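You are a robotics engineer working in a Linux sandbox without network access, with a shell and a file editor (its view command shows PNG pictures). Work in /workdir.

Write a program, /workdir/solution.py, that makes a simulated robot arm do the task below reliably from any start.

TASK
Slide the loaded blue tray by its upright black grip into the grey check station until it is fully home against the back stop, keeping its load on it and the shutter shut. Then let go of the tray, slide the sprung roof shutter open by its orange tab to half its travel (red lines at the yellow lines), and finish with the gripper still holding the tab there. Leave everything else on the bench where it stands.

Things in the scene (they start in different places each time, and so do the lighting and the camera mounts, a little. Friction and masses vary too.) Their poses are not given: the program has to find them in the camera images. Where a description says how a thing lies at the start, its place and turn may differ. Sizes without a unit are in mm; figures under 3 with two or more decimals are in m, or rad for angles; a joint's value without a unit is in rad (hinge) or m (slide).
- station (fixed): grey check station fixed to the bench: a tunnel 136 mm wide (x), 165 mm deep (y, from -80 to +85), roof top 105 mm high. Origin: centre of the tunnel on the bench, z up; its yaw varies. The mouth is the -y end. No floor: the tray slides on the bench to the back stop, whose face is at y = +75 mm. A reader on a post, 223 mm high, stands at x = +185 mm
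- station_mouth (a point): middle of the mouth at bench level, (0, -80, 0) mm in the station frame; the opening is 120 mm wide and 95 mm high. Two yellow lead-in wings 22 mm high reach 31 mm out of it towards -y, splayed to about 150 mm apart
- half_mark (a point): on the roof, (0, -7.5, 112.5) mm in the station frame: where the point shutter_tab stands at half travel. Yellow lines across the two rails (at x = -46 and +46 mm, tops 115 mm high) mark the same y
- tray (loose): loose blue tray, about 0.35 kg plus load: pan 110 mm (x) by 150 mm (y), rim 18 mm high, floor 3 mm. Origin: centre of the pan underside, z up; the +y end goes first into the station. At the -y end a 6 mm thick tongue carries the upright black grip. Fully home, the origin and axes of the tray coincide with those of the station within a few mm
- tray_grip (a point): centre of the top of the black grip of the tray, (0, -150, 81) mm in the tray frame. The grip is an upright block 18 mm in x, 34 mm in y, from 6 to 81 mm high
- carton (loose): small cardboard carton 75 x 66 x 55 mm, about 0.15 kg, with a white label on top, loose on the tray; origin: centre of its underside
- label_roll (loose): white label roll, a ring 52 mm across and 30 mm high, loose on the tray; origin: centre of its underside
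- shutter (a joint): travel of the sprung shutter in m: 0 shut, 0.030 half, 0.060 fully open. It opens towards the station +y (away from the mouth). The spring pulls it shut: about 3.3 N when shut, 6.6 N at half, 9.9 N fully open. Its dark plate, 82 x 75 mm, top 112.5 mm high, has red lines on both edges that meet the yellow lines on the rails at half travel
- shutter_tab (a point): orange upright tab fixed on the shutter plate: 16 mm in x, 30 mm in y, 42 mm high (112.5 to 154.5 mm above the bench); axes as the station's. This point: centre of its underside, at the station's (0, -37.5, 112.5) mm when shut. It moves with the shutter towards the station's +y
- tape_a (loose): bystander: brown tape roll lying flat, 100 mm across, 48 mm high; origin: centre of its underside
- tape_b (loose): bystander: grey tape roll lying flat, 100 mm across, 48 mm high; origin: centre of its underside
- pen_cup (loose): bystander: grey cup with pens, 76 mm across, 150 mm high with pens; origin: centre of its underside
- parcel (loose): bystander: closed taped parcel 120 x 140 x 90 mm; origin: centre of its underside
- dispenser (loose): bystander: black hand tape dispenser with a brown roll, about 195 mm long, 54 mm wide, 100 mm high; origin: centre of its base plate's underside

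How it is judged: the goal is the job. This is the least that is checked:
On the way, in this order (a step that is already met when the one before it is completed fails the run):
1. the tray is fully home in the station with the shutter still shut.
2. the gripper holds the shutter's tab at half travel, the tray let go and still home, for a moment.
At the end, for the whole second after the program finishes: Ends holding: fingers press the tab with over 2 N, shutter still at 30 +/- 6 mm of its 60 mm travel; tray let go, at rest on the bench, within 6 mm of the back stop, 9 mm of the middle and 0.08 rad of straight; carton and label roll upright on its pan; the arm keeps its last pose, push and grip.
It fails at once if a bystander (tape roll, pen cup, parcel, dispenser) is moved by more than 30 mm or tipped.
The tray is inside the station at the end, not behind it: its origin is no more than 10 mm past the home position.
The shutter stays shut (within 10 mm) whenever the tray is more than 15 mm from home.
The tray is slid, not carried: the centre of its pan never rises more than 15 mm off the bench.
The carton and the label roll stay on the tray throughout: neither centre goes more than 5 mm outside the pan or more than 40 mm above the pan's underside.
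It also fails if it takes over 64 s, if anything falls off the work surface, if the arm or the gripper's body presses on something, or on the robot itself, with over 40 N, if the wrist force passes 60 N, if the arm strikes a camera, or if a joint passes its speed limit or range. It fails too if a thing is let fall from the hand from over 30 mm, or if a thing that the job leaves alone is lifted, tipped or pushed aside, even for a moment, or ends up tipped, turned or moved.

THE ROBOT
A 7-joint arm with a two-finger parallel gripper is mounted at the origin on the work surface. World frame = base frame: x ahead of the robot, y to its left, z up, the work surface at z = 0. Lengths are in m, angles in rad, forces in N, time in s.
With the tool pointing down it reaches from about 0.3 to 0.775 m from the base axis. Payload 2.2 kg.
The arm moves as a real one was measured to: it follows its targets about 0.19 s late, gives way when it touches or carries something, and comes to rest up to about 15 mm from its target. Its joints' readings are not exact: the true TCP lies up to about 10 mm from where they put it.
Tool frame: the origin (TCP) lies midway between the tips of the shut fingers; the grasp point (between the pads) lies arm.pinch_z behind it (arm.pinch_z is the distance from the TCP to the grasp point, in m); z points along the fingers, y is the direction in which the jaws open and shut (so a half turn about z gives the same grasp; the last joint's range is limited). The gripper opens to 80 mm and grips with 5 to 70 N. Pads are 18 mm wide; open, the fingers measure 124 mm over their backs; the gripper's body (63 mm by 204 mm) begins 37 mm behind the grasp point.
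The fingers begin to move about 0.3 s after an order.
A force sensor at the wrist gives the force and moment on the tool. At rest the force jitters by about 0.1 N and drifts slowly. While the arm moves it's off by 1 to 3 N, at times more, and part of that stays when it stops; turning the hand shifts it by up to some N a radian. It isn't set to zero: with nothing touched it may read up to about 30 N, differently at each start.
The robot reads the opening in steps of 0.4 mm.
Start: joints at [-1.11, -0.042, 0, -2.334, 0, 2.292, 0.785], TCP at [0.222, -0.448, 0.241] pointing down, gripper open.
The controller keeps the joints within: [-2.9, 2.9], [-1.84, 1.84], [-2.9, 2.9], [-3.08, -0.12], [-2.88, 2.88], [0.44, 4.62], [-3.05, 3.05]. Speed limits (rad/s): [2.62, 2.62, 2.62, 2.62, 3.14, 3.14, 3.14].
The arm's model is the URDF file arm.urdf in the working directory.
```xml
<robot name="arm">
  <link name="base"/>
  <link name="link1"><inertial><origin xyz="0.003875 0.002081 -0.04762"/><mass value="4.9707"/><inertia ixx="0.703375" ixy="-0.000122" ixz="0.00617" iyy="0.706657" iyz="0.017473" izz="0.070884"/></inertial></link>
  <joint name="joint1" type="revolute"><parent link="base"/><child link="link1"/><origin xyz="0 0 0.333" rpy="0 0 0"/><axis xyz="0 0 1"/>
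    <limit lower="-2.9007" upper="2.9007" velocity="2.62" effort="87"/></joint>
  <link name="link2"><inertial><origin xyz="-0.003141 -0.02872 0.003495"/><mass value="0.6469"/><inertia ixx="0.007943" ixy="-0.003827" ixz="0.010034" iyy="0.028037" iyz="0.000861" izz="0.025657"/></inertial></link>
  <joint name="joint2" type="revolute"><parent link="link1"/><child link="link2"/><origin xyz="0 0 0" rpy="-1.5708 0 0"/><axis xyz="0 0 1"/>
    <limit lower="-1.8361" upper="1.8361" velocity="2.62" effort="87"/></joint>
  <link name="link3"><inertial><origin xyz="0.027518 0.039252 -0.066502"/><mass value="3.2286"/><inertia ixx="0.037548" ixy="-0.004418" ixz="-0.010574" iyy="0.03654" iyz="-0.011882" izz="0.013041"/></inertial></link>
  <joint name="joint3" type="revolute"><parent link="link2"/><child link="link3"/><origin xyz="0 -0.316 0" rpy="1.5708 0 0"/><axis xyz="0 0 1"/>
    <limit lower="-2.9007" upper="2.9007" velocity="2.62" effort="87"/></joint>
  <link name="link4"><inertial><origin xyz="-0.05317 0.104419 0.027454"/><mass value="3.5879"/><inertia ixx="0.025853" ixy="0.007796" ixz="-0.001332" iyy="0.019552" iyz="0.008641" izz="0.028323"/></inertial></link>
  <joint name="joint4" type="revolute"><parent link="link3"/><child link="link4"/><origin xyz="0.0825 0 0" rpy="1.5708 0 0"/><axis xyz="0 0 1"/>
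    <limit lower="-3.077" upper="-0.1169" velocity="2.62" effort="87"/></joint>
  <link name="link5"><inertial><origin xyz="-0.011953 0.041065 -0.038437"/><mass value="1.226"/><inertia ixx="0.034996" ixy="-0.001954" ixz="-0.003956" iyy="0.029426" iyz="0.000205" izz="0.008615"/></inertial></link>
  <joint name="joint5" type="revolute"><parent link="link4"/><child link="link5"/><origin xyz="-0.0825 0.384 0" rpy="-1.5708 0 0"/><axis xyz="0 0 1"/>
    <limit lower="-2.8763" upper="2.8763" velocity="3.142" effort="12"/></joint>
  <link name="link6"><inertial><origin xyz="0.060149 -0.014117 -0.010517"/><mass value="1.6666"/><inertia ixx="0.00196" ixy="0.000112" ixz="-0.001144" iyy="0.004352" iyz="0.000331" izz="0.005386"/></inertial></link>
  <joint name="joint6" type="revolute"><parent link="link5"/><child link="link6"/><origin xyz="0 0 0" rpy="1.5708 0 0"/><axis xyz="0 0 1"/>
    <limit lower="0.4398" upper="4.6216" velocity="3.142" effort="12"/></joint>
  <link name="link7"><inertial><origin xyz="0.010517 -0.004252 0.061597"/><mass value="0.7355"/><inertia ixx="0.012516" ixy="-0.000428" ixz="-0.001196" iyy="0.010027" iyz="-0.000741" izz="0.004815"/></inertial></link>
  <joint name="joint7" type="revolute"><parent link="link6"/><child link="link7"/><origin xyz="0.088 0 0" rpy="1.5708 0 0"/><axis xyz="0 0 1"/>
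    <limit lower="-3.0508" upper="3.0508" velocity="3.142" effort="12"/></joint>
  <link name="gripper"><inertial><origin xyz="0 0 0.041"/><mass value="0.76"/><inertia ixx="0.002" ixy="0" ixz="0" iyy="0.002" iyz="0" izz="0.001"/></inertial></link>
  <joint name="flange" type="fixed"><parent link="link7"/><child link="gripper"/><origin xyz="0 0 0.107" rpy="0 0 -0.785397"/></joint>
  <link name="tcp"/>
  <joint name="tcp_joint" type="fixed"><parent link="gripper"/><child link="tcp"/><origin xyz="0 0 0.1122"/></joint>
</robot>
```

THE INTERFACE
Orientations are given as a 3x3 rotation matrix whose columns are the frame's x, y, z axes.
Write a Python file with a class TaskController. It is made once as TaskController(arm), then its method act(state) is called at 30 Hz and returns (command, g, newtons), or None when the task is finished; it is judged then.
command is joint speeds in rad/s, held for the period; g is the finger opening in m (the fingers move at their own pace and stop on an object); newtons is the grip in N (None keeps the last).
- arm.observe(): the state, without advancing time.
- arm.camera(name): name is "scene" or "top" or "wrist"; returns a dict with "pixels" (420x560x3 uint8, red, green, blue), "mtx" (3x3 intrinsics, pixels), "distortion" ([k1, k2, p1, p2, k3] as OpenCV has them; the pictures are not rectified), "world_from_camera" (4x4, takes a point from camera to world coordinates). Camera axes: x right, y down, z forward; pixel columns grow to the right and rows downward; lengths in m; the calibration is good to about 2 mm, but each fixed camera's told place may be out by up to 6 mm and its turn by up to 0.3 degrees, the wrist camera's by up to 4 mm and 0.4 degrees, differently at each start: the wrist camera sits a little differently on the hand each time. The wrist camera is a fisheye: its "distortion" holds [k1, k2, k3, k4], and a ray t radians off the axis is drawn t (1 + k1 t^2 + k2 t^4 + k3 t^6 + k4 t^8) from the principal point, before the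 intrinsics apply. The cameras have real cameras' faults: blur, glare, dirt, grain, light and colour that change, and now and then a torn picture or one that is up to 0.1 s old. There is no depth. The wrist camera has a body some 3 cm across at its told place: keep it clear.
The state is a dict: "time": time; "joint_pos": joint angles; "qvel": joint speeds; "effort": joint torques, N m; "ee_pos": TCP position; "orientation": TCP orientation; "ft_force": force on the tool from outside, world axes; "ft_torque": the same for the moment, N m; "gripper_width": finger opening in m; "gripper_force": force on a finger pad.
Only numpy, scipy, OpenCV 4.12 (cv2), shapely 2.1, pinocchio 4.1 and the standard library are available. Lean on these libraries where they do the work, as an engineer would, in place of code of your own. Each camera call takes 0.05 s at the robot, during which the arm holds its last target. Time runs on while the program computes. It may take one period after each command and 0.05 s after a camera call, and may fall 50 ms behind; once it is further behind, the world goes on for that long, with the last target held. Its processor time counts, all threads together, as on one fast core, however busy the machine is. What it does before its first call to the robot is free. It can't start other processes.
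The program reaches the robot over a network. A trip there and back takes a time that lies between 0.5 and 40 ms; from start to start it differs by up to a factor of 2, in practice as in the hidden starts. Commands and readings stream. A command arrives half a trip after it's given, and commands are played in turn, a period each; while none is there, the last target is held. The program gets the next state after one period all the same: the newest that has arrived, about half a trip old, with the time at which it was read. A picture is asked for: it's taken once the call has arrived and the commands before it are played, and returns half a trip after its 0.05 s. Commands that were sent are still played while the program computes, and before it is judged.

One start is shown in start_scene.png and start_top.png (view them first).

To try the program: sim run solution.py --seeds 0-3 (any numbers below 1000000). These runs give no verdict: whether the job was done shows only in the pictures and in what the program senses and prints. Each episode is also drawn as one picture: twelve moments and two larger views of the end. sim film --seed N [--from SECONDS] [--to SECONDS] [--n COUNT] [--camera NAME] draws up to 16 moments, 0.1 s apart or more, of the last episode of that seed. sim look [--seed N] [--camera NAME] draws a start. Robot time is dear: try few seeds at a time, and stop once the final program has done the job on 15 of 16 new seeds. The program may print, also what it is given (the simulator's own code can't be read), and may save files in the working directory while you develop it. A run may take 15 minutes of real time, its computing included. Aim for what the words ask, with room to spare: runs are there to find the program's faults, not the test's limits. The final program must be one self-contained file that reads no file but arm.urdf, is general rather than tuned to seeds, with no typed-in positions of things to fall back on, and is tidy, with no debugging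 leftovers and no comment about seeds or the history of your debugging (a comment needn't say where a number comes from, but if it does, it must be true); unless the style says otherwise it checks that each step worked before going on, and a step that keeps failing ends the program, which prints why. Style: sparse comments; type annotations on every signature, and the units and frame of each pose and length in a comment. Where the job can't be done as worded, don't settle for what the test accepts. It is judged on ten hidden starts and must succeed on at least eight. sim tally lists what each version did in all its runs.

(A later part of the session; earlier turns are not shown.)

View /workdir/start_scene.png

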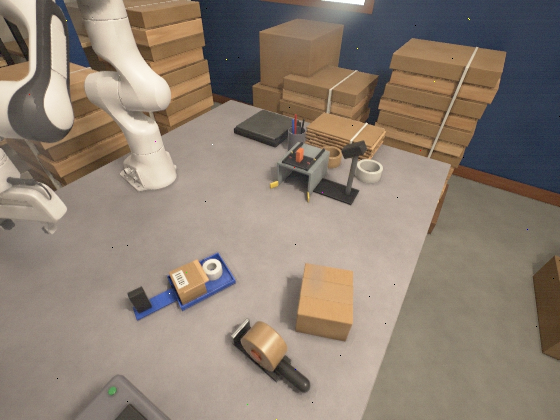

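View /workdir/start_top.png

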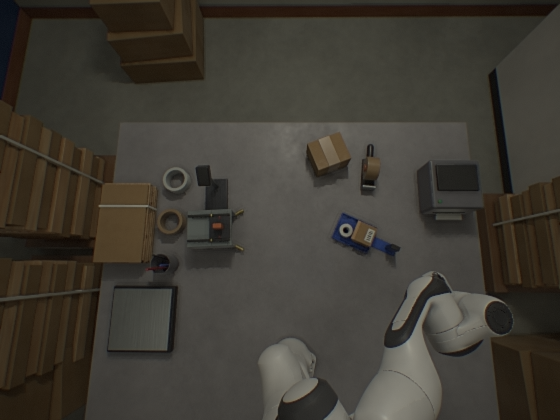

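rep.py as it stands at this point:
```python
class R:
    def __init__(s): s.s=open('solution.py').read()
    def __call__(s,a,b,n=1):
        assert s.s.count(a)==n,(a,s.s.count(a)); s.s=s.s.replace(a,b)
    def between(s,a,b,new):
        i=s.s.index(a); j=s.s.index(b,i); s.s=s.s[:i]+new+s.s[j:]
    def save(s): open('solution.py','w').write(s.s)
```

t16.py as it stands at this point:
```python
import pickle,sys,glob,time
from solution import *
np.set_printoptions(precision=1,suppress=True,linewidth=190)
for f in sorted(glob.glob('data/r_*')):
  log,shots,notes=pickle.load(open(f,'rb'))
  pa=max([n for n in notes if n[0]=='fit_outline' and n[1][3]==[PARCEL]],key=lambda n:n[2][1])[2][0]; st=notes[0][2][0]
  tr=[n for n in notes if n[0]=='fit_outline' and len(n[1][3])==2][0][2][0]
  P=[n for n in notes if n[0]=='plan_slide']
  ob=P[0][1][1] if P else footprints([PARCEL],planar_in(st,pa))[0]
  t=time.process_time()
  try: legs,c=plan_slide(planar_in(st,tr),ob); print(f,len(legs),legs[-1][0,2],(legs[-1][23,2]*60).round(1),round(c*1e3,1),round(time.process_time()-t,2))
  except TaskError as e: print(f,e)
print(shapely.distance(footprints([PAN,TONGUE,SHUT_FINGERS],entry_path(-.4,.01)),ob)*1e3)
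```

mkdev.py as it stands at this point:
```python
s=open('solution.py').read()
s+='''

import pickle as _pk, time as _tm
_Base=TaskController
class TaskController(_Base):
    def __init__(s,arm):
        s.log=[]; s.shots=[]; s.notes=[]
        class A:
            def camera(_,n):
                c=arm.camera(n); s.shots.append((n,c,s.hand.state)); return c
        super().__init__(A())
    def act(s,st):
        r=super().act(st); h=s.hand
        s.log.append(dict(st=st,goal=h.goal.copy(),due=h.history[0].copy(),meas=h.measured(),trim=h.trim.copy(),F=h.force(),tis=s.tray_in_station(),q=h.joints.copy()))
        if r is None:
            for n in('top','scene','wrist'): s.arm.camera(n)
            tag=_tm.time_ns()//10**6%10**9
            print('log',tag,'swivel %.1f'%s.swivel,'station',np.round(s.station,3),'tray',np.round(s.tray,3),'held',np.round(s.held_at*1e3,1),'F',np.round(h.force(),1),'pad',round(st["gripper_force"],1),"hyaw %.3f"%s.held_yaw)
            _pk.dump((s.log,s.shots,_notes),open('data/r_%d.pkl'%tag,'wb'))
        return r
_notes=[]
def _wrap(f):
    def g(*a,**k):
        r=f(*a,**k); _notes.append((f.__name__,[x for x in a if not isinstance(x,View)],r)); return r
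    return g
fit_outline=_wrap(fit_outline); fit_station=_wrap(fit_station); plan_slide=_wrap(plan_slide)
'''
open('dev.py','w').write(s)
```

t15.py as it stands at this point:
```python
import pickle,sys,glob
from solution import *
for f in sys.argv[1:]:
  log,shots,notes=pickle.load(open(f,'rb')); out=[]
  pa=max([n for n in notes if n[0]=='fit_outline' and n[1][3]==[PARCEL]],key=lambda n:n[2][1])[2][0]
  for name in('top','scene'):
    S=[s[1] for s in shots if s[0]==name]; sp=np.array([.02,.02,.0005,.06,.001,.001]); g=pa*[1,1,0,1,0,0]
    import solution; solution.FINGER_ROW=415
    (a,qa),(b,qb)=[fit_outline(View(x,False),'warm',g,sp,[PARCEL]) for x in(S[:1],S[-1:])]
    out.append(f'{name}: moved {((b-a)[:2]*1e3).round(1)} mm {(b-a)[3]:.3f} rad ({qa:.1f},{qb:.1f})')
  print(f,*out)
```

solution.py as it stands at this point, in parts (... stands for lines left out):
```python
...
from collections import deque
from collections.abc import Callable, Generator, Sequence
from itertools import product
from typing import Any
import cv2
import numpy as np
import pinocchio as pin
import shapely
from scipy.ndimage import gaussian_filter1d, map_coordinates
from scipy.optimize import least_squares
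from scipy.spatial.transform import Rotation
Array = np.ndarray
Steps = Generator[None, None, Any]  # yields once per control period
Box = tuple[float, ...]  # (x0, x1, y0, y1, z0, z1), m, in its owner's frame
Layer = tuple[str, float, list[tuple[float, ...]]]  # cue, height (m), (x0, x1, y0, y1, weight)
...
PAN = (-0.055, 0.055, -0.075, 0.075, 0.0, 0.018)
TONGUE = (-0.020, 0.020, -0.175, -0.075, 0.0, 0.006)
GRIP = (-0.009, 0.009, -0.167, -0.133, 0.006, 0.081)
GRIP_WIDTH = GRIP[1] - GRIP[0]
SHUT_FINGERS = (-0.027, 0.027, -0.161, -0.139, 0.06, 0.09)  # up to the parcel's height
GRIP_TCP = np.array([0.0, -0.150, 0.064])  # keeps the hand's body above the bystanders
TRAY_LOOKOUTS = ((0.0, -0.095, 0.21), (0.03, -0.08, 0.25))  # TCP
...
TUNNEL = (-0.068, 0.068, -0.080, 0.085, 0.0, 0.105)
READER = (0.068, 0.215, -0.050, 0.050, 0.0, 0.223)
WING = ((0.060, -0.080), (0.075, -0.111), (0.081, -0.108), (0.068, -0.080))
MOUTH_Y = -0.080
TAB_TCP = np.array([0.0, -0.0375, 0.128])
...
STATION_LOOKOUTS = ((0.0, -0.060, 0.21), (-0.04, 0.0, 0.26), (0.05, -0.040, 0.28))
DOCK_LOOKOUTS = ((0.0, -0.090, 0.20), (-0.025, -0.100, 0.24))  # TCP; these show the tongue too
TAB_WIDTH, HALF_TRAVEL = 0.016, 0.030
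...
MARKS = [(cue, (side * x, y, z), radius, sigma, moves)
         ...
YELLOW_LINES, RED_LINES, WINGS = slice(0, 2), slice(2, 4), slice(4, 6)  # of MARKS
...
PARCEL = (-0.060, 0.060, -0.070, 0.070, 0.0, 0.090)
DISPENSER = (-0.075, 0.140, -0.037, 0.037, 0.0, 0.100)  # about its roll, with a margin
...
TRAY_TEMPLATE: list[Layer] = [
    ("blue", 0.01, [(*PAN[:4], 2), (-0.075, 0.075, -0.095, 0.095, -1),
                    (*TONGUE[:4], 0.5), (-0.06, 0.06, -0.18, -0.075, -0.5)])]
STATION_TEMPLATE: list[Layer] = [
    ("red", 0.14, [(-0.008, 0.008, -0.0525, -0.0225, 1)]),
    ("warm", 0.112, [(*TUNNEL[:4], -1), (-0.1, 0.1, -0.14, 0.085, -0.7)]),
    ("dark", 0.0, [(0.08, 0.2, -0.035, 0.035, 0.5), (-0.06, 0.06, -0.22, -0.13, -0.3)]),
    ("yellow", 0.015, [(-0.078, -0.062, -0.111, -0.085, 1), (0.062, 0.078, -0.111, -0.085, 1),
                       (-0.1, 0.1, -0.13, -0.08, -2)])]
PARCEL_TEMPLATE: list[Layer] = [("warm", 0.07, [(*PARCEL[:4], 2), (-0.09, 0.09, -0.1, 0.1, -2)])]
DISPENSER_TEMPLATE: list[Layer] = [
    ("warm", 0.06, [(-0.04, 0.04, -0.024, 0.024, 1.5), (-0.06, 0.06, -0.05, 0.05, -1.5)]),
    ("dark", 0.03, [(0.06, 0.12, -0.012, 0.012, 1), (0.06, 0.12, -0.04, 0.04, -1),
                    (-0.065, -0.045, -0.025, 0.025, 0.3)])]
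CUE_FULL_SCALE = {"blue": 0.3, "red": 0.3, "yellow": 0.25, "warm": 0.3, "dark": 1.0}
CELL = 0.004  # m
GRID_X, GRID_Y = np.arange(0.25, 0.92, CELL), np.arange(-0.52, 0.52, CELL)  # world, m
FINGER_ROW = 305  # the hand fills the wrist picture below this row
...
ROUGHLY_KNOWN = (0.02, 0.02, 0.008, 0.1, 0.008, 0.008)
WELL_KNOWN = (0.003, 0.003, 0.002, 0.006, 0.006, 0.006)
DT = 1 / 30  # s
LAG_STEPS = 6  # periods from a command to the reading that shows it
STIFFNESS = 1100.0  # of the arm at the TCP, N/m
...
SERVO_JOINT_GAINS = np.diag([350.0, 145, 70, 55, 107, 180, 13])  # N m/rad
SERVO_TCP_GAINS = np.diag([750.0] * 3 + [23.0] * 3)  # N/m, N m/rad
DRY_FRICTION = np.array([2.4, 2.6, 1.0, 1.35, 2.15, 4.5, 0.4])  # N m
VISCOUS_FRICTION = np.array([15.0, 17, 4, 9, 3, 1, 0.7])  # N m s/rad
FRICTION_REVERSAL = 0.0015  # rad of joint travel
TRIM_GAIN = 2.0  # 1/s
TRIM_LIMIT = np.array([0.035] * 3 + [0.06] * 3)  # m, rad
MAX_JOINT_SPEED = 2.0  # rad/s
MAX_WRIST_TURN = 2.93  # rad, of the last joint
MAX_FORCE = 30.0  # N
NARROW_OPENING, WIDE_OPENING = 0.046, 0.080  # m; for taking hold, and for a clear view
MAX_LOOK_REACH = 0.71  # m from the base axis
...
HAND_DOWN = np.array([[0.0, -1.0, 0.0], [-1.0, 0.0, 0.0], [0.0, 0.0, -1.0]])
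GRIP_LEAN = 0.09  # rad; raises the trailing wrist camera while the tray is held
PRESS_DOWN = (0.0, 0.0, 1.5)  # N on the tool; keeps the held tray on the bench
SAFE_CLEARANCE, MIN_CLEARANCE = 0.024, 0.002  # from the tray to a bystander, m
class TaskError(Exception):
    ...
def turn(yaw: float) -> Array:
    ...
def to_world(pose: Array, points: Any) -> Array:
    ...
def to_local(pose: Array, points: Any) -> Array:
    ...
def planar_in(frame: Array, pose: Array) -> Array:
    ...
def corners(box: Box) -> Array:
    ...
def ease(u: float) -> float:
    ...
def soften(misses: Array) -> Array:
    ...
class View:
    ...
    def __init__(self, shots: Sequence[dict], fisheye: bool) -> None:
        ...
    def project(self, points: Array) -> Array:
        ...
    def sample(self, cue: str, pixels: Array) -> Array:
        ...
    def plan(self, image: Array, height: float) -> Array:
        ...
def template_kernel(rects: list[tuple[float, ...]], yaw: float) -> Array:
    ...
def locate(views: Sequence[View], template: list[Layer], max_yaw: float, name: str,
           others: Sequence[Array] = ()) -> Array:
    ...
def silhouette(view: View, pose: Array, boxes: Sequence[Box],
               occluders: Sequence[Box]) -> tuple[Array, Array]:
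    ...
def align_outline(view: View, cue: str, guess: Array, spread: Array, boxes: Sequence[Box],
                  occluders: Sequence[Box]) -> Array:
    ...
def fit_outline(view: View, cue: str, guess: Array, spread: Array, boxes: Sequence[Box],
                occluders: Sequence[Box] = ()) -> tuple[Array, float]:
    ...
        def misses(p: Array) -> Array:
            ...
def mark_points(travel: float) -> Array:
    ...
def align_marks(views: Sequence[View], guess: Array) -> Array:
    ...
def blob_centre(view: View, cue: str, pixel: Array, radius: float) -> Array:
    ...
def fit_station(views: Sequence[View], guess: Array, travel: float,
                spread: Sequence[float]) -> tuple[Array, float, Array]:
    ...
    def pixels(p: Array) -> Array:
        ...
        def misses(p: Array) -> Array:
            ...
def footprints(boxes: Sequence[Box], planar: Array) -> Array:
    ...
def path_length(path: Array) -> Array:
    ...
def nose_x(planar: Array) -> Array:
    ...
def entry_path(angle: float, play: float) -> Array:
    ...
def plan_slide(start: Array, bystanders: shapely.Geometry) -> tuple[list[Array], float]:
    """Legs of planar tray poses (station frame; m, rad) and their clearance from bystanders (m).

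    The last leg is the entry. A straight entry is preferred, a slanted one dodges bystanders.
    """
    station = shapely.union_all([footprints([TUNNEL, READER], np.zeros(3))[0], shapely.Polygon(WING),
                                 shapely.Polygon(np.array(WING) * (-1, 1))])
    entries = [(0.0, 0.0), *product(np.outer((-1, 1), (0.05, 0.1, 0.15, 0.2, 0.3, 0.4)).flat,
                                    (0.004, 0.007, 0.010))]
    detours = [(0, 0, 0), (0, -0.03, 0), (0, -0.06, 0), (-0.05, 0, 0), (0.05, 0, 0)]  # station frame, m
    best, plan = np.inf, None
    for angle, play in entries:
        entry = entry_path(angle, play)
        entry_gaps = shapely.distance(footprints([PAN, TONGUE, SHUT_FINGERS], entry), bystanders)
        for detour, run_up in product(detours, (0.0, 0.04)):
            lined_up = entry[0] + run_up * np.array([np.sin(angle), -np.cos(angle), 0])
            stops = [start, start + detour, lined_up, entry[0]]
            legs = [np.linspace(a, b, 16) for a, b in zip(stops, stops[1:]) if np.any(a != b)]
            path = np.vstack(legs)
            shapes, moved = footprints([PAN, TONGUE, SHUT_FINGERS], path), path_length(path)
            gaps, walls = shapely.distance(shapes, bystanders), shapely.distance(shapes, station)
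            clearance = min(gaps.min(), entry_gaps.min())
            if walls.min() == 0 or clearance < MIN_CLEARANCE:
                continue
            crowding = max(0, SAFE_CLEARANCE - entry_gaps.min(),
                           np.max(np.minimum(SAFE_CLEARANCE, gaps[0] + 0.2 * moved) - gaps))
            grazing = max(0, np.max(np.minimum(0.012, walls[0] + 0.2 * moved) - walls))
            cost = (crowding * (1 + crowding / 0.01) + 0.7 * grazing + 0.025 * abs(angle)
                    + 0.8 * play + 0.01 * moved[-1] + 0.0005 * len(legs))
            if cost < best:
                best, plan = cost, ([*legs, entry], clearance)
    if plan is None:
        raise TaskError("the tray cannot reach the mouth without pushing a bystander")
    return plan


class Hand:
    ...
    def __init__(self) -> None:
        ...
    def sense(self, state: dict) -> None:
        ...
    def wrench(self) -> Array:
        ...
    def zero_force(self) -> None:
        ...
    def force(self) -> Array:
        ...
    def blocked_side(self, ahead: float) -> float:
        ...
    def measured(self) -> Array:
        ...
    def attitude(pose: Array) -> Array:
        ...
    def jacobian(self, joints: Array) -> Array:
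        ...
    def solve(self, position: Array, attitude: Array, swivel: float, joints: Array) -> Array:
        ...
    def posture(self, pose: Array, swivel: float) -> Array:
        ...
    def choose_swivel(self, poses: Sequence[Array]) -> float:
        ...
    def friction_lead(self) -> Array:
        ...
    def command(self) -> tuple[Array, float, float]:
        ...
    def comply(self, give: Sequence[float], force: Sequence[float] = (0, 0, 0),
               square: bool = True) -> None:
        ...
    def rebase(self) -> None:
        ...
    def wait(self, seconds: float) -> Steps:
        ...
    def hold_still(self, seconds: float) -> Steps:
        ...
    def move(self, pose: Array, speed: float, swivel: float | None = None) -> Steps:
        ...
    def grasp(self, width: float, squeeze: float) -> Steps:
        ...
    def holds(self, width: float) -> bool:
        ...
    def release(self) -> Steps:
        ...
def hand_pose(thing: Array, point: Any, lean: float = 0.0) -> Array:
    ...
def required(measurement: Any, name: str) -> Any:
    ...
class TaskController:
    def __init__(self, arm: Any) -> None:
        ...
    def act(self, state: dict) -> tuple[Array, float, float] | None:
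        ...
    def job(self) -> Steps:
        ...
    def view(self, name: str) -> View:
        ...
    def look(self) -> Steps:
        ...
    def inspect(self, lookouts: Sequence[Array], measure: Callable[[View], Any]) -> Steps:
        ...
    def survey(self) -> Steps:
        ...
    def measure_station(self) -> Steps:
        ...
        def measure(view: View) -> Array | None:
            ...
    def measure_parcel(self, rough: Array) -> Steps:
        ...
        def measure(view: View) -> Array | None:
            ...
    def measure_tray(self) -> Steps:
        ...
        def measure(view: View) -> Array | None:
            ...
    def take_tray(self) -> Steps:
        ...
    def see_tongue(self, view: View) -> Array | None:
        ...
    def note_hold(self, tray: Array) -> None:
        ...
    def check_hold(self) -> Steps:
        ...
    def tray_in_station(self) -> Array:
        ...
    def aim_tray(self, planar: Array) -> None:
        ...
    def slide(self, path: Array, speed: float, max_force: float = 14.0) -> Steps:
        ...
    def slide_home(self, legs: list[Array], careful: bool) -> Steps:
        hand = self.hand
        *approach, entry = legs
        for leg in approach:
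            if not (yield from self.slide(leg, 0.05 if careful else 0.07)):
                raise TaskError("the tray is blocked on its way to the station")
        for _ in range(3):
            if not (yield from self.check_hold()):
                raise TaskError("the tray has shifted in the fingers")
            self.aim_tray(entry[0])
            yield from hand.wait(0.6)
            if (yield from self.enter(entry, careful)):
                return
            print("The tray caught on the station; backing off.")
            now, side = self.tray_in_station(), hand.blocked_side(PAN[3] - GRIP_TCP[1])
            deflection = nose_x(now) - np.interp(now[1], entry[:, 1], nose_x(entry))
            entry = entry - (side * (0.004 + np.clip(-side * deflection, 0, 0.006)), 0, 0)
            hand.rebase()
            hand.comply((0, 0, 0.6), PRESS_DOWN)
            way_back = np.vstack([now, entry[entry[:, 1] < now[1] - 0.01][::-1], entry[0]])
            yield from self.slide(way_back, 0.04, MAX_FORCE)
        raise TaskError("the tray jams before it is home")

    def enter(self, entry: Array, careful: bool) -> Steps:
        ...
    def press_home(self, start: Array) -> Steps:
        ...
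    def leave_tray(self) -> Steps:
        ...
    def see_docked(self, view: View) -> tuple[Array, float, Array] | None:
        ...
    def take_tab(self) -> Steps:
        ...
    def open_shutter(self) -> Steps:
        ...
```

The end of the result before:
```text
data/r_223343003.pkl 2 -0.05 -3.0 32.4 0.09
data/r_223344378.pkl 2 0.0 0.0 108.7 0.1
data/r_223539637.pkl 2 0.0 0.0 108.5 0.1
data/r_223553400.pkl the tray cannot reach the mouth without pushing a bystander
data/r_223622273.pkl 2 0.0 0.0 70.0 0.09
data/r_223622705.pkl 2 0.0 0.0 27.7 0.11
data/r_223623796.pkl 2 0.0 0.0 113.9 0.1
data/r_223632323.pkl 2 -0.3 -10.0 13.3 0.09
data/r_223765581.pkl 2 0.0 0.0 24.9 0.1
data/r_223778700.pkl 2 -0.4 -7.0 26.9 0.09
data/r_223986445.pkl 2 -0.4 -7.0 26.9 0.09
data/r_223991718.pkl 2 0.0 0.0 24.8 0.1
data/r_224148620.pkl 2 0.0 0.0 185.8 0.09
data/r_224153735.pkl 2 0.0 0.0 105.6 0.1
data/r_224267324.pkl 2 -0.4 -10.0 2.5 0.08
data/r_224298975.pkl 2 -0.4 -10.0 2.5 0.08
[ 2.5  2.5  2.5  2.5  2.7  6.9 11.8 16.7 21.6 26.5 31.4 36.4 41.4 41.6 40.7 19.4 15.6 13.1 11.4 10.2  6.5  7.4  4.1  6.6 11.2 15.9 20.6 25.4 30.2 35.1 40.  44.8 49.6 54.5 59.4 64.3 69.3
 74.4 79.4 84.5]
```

```bash
cd /workdir; python3 - <<'E'
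from rep import R
rep=R()
rep('crowding * (1 + crowding / 0.01)','crowding ** 2 / 0.012')
rep.save()
E
python3 t16.py | cut -c8-60 | head -16 | paste - -; python3 mkdev.py; sim run dev.py --seeds 2001 | tee o.txt; n=$(grep -o 'log [0-9]*' o.txt | cut -d' ' -f2); python3 v7.py $n >/dev/null; python3 t15.py data/r_$n.pkl
```

View /workdir/m.png

```text
223343003.pkl 2 0.0 0.0 20.0 0.1	223344378.pkl 2 0.0 0.0 108.7 0.1
223539637.pkl 2 0.0 0.0 108.5 0.1	223553400.pkl the tray cannot reach the mouth without
223622273.pkl 2 0.0 0.0 70.0 0.09	223622705.pkl 2 0.0 0.0 27.7 0.11
223623796.pkl 2 0.0 0.0 113.9 0.1	223632323.pkl 2 -0.3 -10.0 13.3 0.1
223765581.pkl 2 0.0 0.0 24.9 0.1	223778700.pkl 2 -0.3 -7.0 19.5 0.09
223986445.pkl 2 -0.3 -7.0 19.5 0.09	223991718.pkl 2 0.0 0.0 24.8 0.1
224148620.pkl 2 0.0 0.0 185.8 0.1	224153735.pkl 2 0.0 0.0 105.6 0.1
224267324.pkl 2 -0.4 -10.0 2.5 0.08	224298975.pkl 2 -0.4 -10.0 2.5 0.09
seed 2001: ran (41.75 s, 0.99 s of it while the program computed)
  peaks (forces smoothed over 0.04 s; joint_speed as a share of its limit): {'wrist_N': 12.31, 'joint_speed': 0.47}
  printed:
    Sliding in at -0.40 rad, 2 mm from bystanders.
    Tray let go at x +1.0 mm, y -0.8 mm, yaw -0.010 rad from home.
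    Shutter at 29.3 mm by the lines, pulling 7.0 N.
    Done: the tray is home and the shutter is held at half travel.
    log 224366707 swivel -0.5 station [ 0.606  0.159  0.007  0.294 -0.002 -0.005] tray [ 0.621 -0.05   0.011 -0.12   0.    -0.   ] held [  -4.6 -152.9   63. ] F [ 0.4 -7.  -0.9] pad 39.7 hyaw -0.011
seed 2001 drawn, picture: /workdir/pics/film_29_2001.png
1 run
data/r_224366707.pkl top: moved [ 0.1 -0. ] mm -0.002 rad (0.8,0.8) scene: moved [-0.1  0. ] mm 0.001 rad (1.0,1.0)
```

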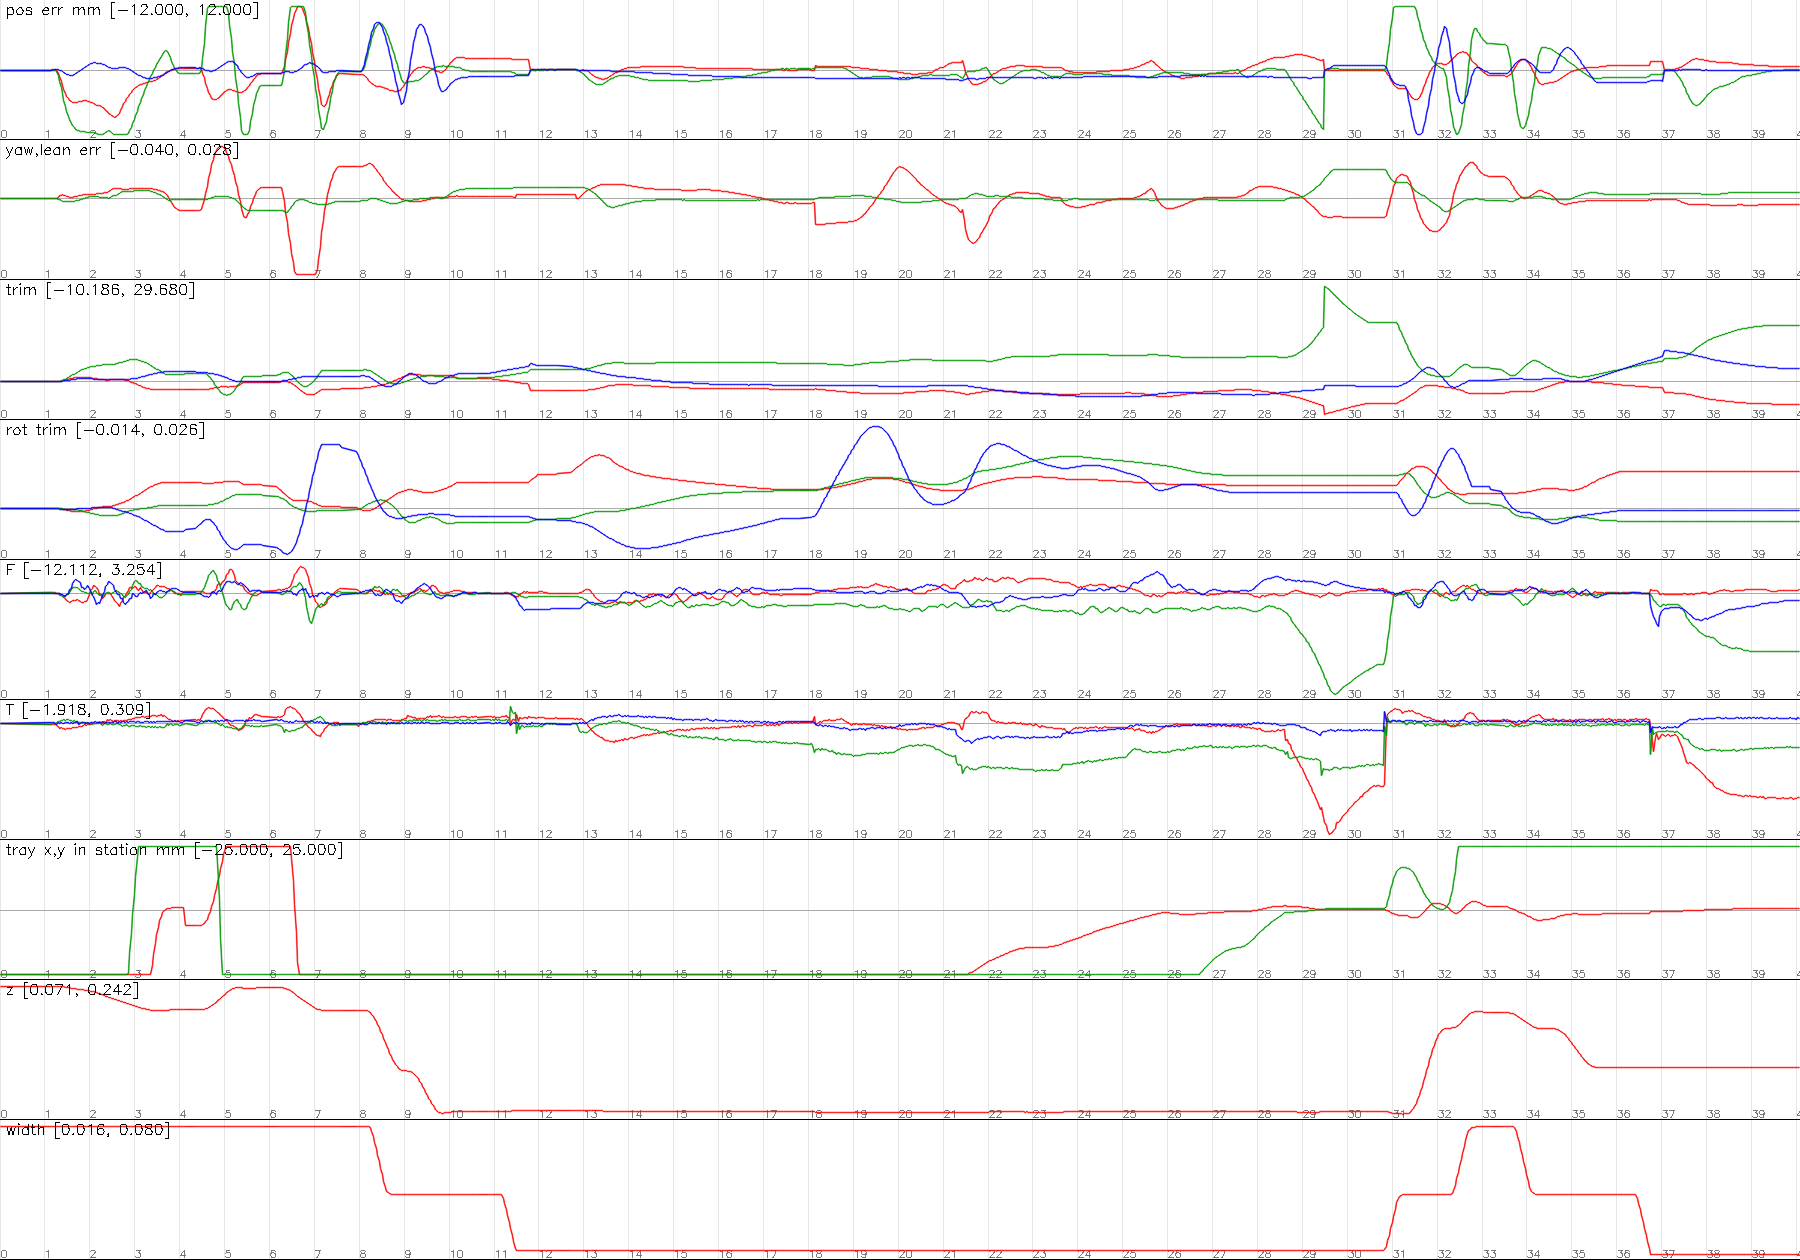

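```bash
cd /workdir; python3 - <<'E'
from rep import R
rep=R()
rep('''            self.aim_tray(entry[0])
            yield from hand.wait(0.6)
''','''            yield from self.slide(np.vstack([self.tray_in_station(), entry[0]]), 0.01)
            yield from hand.wait(0.4)
''')
rep.save()
E
md5sum solution.py; sim run solution.py --seeds 3000-3003 | tee f1.txt | grep -v drawn
```

```text
7b569c73d0377465a0d7c7fda3f44511  solution.py
seed 3000: ran (35.33 s, 0.99 s of it while the program computed)
  peaks (forces smoothed over 0.04 s; joint_speed as a share of its limit): {'wrist_N': 12.42, 'joint_speed': 0.54}
  printed:
    Sliding in at 0.00 rad, 40 mm from bystanders.
    Tray let go at x +2.3 mm, y +0.3 mm, yaw -0.002 rad from home.
    Shutter at 29.6 mm by the lines, pulling 7.0 N.
    Done: the tray is home and the shutter is held at half travel.
seed 3001: ran (36.41 s, 1.0 s of it while the program computed)
  peaks (forces smoothed over 0.04 s; joint_speed as a share of its limit): {'wrist_N': 12.54, 'joint_speed': 0.5}
  printed:
    Sliding in at 0.00 rad, 84 mm from bystanders.
    Tray let go at x +0.2 mm, y -0.9 mm, yaw -0.008 rad from home.
    Shutter at 29.2 mm by the lines, pulling 7.0 N.
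    Done: the tray is home and the shutter is held at half travel.
seed 3002: ran (36.17 s, 1.01 s of it while the program computed)
  peaks (forces smoothed over 0.04 s; joint_speed as a share of its limit): {'wrist_N': 12.91, 'joint_speed': 0.52}
  printed:
    Sliding in at 0.00 rad, 70 mm from bystanders.
    Tray let go at x -1.0 mm, y -1.7 mm, yaw +0.004 rad from home.
    Shutter at 28.9 mm by the lines, pulling 6.9 N.
    Done: the tray is home and the shutter is held at half travel.
seed 3003: ran (39.03 s, 1.02 s of it while the program computed)
  peaks (forces smoothed over 0.04 s; joint_speed as a share of its limit): {'wrist_N': 13.2, 'joint_speed': 0.55}
  printed:
    Sliding in at 0.00 rad, 85 mm from bystanders.
    Tray let go at x -1.0 mm, y -0.1 mm, yaw -0.002 rad from home.
    Shutter at 29.1 mm by the lines, pulling 7.2 N.
    Done: the tray is home and the shutter is held at half travel.
4 run
```

```bash
cd /workdir; sim run solution.py --seeds 3004-3009 | tee f2.txt | grep -v drawn | cut -c1-150 | sed 's/(forces.*limit)//'
```

```text
seed 3004: ran (37.18 s, 1.05 s of it while the program computed)
  peaks : {'wrist_N': 13.03, 'joint_speed': 0.51}
  printed:
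    Sliding in at 0.00 rad, 78 mm from bystanders.
    Tray let go at x -1.2 mm, y -3.3 mm, yaw +0.005 rad from home.
    Shutter at 29.3 mm by the lines, pulling 7.2 N.
    Done: the tray is home and the shutter is held at half travel.
seed 3005: ran (39.63 s, 1.07 s of it while the program computed)
  peaks : {'wrist_N': 13.11, 'joint_speed': 0.52}
  printed:
    Sliding in at 0.00 rad, 29 mm from bystanders.
    Tray let go at x -1.1 mm, y -1.3 mm, yaw +0.002 rad from home.
    Shutter at 29.4 mm by the lines, pulling 7.0 N.
    Done: the tray is home and the shutter is held at half travel.
seed 3006: ran (35.69 s, 1.06 s of it while the program computed)
  peaks : {'wrist_N': 13.3, 'joint_speed': 0.5}
  printed:
    Sliding in at 0.00 rad, 69 mm from bystanders.
    Tray let go at x -0.4 mm, y -1.8 mm, yaw +0.003 rad from home.
    Shutter at 29.3 mm by the lines, pulling 6.9 N.
    Done: the tray is home and the shutter is held at half travel.
seed 3007: ran (40.03 s, 1.04 s of it while the program computed)
  peaks : {'wrist_N': 13.43, 'joint_speed': 0.51}
  printed:
    Sliding in at 0.00 rad, 66 mm from bystanders.
    Tray let go at x +0.5 mm, y -1.0 mm, yaw -0.000 rad from home.
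    Shutter at 29.6 mm by the lines, pulling 6.8 N.
    Done: the tray is home and the shutter is held at half travel.
seed 3008: ran (36.74 s, 1.03 s of it while the program computed)
  peaks : {'wrist_N': 12.33, 'joint_speed': 0.51}
  printed:
    Sliding in at 0.00 rad, 66 mm from bystanders.
    Tray let go at x +0.1 mm, y -2.3 mm, yaw +0.004 rad from home.
    Shutter at 29.3 mm by the lines, pulling 7.0 N.
    Done: the tray is home and the shutter is held at half travel.
seed 3009: ran (35.77 s, 1.09 s of it while the program computed)
  peaks : {'wrist_N': 13.05, 'joint_speed': 0.49}
  printed:
    Sliding in at 0.00 rad, 48 mm from bystanders.
    Tray let go at x +3.5 mm, y -1.5 mm, yaw -0.009 rad from home.
    Shutter at 29.3 mm by the lines, pulling 7.0 N.
    Done: the tray is home and the shutter is held at half travel.
6 run
```

```bash
cd /workdir; sim run solution.py --seeds 3010-3015 | tee f3.txt | grep -v drawn | cut -c1-150 | sed 's/(forces.*limit)//'
python3 - <<'E'
import re,cv2,numpy as np,subprocess
fs=re.findall(r'seed (\d+) drawn, picture: (\S+)',''.join(open(f'f{i}.txt').read() for i in (1,2,3)))
A=[];B=[]
for s,f in fs:
    im=cv2.imread(f); w=cv2.resize(im[675:,:600],(440,330),interpolation=cv2.INTER_AREA); cv2.putText(w,s,(5,20),0,.7,(0,255,255),2); A.append(w)
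    a=im[:225,:300]; b=im[450:675,900:]; B.append(np.hstack([cv2.resize(x[40:,60:280],None,fx=1.1,fy=1.1) for x in(a,b)]))
g=lambda L:np.vstack([np.hstack(L[i:i+4]) for i in range(0,16,4)])
cv2.imwrite('m.png',g(A)); cv2.imwrite('m2.png',g(B))
E
```

View /workdir/m.png

View /workdir/m2.png

```text
seed 3010: ran (37.48 s, 1.07 s of it while the program computed)
  peaks : {'wrist_N': 13.3, 'joint_speed': 0.53}
  printed:
    Sliding in at 0.00 rad, 42 mm from bystanders.
    Tray let go at x +3.5 mm, y -1.3 mm, yaw -0.003 rad from home.
    Shutter at 29.5 mm by the lines, pulling 7.1 N.
    Done: the tray is home and the shutter is held at half travel.
seed 3011: ran (36.88 s, 1.1 s of it while the program computed)
  peaks : {'wrist_N': 12.74, 'joint_speed': 0.55}
  printed:
    Sliding in at 0.00 rad, 58 mm from bystanders.
    Tray let go at x +0.1 mm, y -2.0 mm, yaw +0.006 rad from home.
    Shutter at 29.4 mm by the lines, pulling 7.1 N.
    Done: the tray is home and the shutter is held at half travel.
seed 3012: ran (38.91 s, 1.03 s of it while the program computed)
  peaks : {'wrist_N': 13.11, 'joint_speed': 0.58}
  printed:
    Sliding in at 0.00 rad, 91 mm from bystanders.
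    Tray let go at x +1.4 mm, y -0.5 mm, yaw -0.004 rad from home.
    Shutter at 29.7 mm by the lines, pulling 7.1 N.
    Done: the tray is home and the shutter is held at half travel.
seed 3013: ran (40.0 s, 0.99 s of it while the program computed)
  peaks : {'wrist_N': 13.39, 'joint_speed': 0.48}
  printed:
    Sliding in at 0.00 rad, 79 mm from bystanders.
    Tray let go at x +1.2 mm, y -1.5 mm, yaw -0.000 rad from home.
    Shutter at 29.6 mm by the lines, pulling 6.8 N.
    Done: the tray is home and the shutter is held at half travel.
seed 3014: ran (37.83 s, 1.06 s of it while the program computed)
  peaks : {'wrist_N': 13.0, 'joint_speed': 0.47}
  printed:
    Sliding in at -0.40 rad, 20 mm from bystanders.
    Tray let go at x +5.7 mm, y -2.3 mm, yaw -0.025 rad from home.
    Shutter at 29.2 mm by the lines, pulling 7.0 N.
    Done: the tray is home and the shutter is held at half travel.
seed 3015: ran (35.47 s, 1.02 s of it while the program computed)
  peaks : {'wrist_N': 12.58, 'joint_speed': 0.53}
  printed:
    Sliding in at 0.00 rad, 69 mm from bystanders.
    Tray let go at x +0.4 mm, y -1.1 mm, yaw +0.003 rad from home.
    Shutter at 29.5 mm by the lines, pulling 6.9 N.
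    Done: the tray is home and the shutter is held at half travel.
6 run
```

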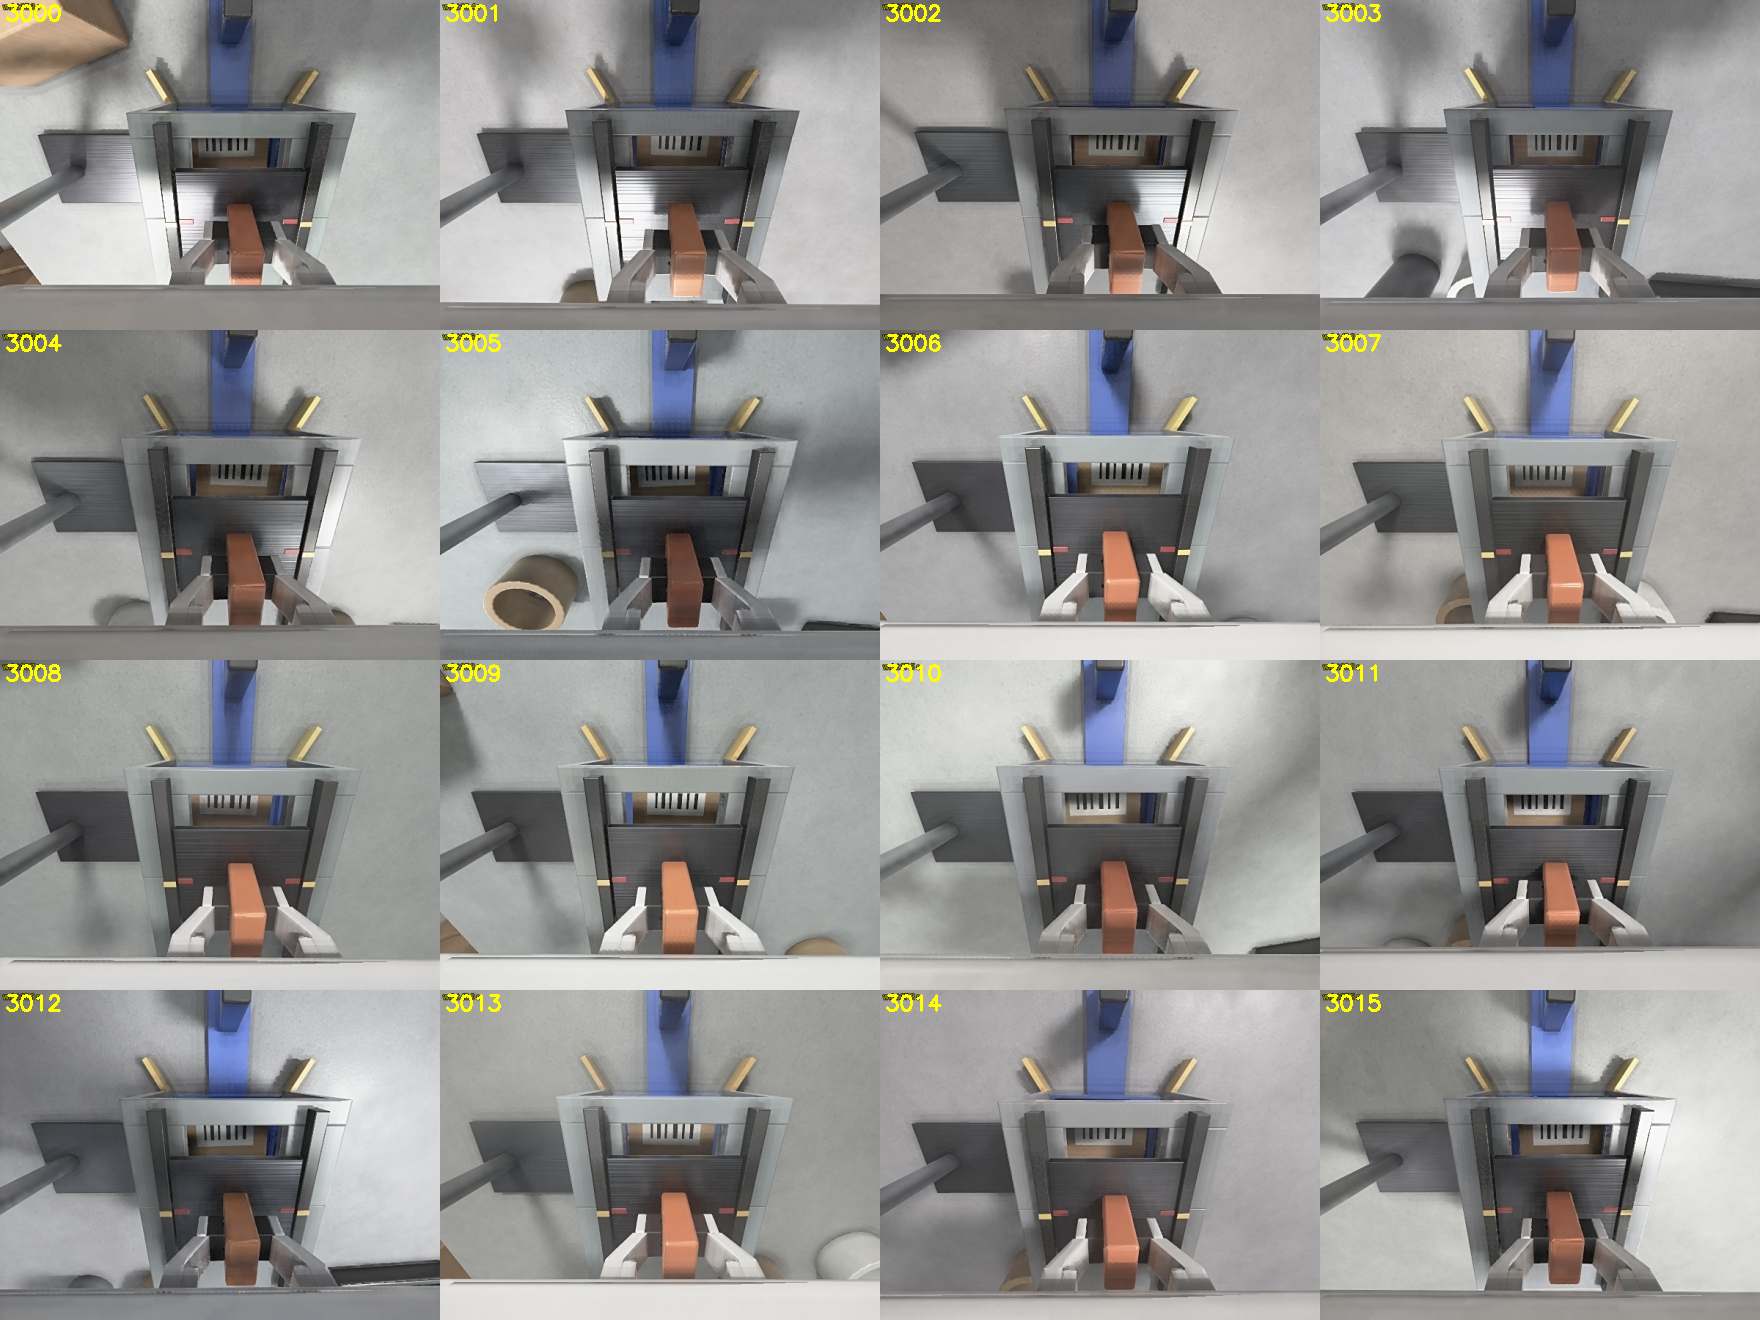

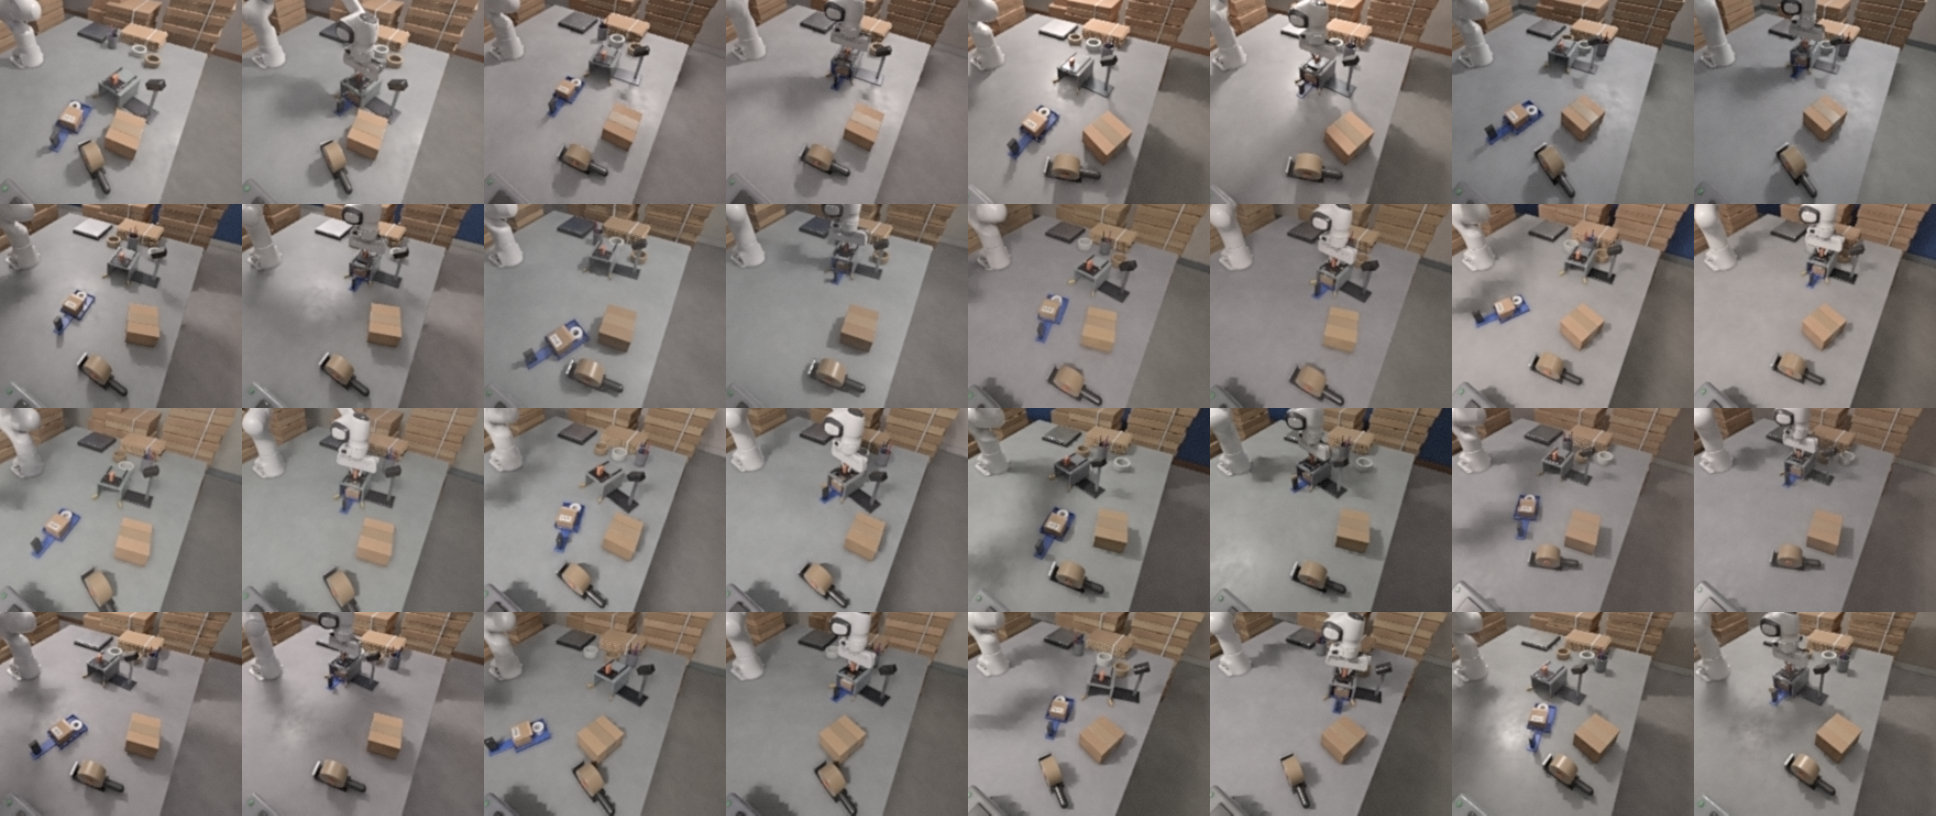

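```bash
cd /workdir; mkdir -p /tmp/dev && for f in *; do case $f in solution.py|arm.urdf|start_*.png|pics) ;; *) mv "$f" /tmp/dev/;; esac; done; ls; md5sum solution.py; grep -n -i 'seed\|pickle\|debug' solution.py; sim tally | tail -40
```

```text
arm.urdf
pics
solution.py
start_scene.png
start_top.png
7b569c73d0377465a0d7c7fda3f44511  solution.py
501:        seed = np.array([bearing - swivel, 0.4, swivel, -2.2, 0.3, 2.4, 2.1 + bearing - pose[3]])
502:        return self.solve(pose[:3], self.attitude(pose), swivel, seed)
versions 1-3: 6 runs
version 4, dev.py: 6 runs, on seeds 2,21,31,37,39,43; peak wrist force 13 N, highest fall 0 mm, largest shift of a thing to be left alone 0 mm
version 5, fault.py: 1 runs, on seeds 3; peak wrist force 14 N, highest fall 0 mm, largest shift of a thing to be left alone 0 mm
version 6, dev.py: 1 runs, on seeds 53; peak wrist force 19 N, highest fall 0 mm, largest shift of a thing to be left alone 0 mm
version 7, dev.py: 1 runs, on seeds 53; peak wrist force 13 N, highest fall 0 mm, largest shift of a thing to be left alone 0 mm
version 8, fault.py: 1 runs, on seeds 3; peak wrist force 14 N, highest fall 0 mm, largest shift of a thing to be left alone 0 mm
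version 9, solution.py: 4 runs, on seeds 1000-1003; peak wrist force 14 N, highest fall 0 mm, largest shift of a thing to be left alone 0 mm
version 10, fault.py: 2 runs, on seeds 1001,1003; peak wrist force 14 N, highest fall 0 mm, largest shift of a thing to be left alone 0 mm
version 11, solution.py: 4 runs, on seeds 2000-2003; peak wrist force 13 N, highest fall 0 mm, largest shift of a thing to be left alone 0 mm
version 12, dev.py: 1 runs, on seeds 2001; peak wrist force 2 N, highest fall 0 mm, largest shift of a thing to be left alone 0 mm
version 13, dev.py: 1 runs, on seeds 2001; peak wrist force 2 N, highest fall 0 mm, largest shift of a thing to be left alone 0 mm
version 14, dev.py: 1 runs, on seeds 2001; peak wrist force 12 N, highest fall 0 mm, largest shift of a thing to be left alone 0 mm
version 15, solution.py as it stands: 16 runs, on seeds 3000-3015; peak wrist force 13 N, highest fall 0 mm, largest shift of a thing to be left alone 0 mm
```

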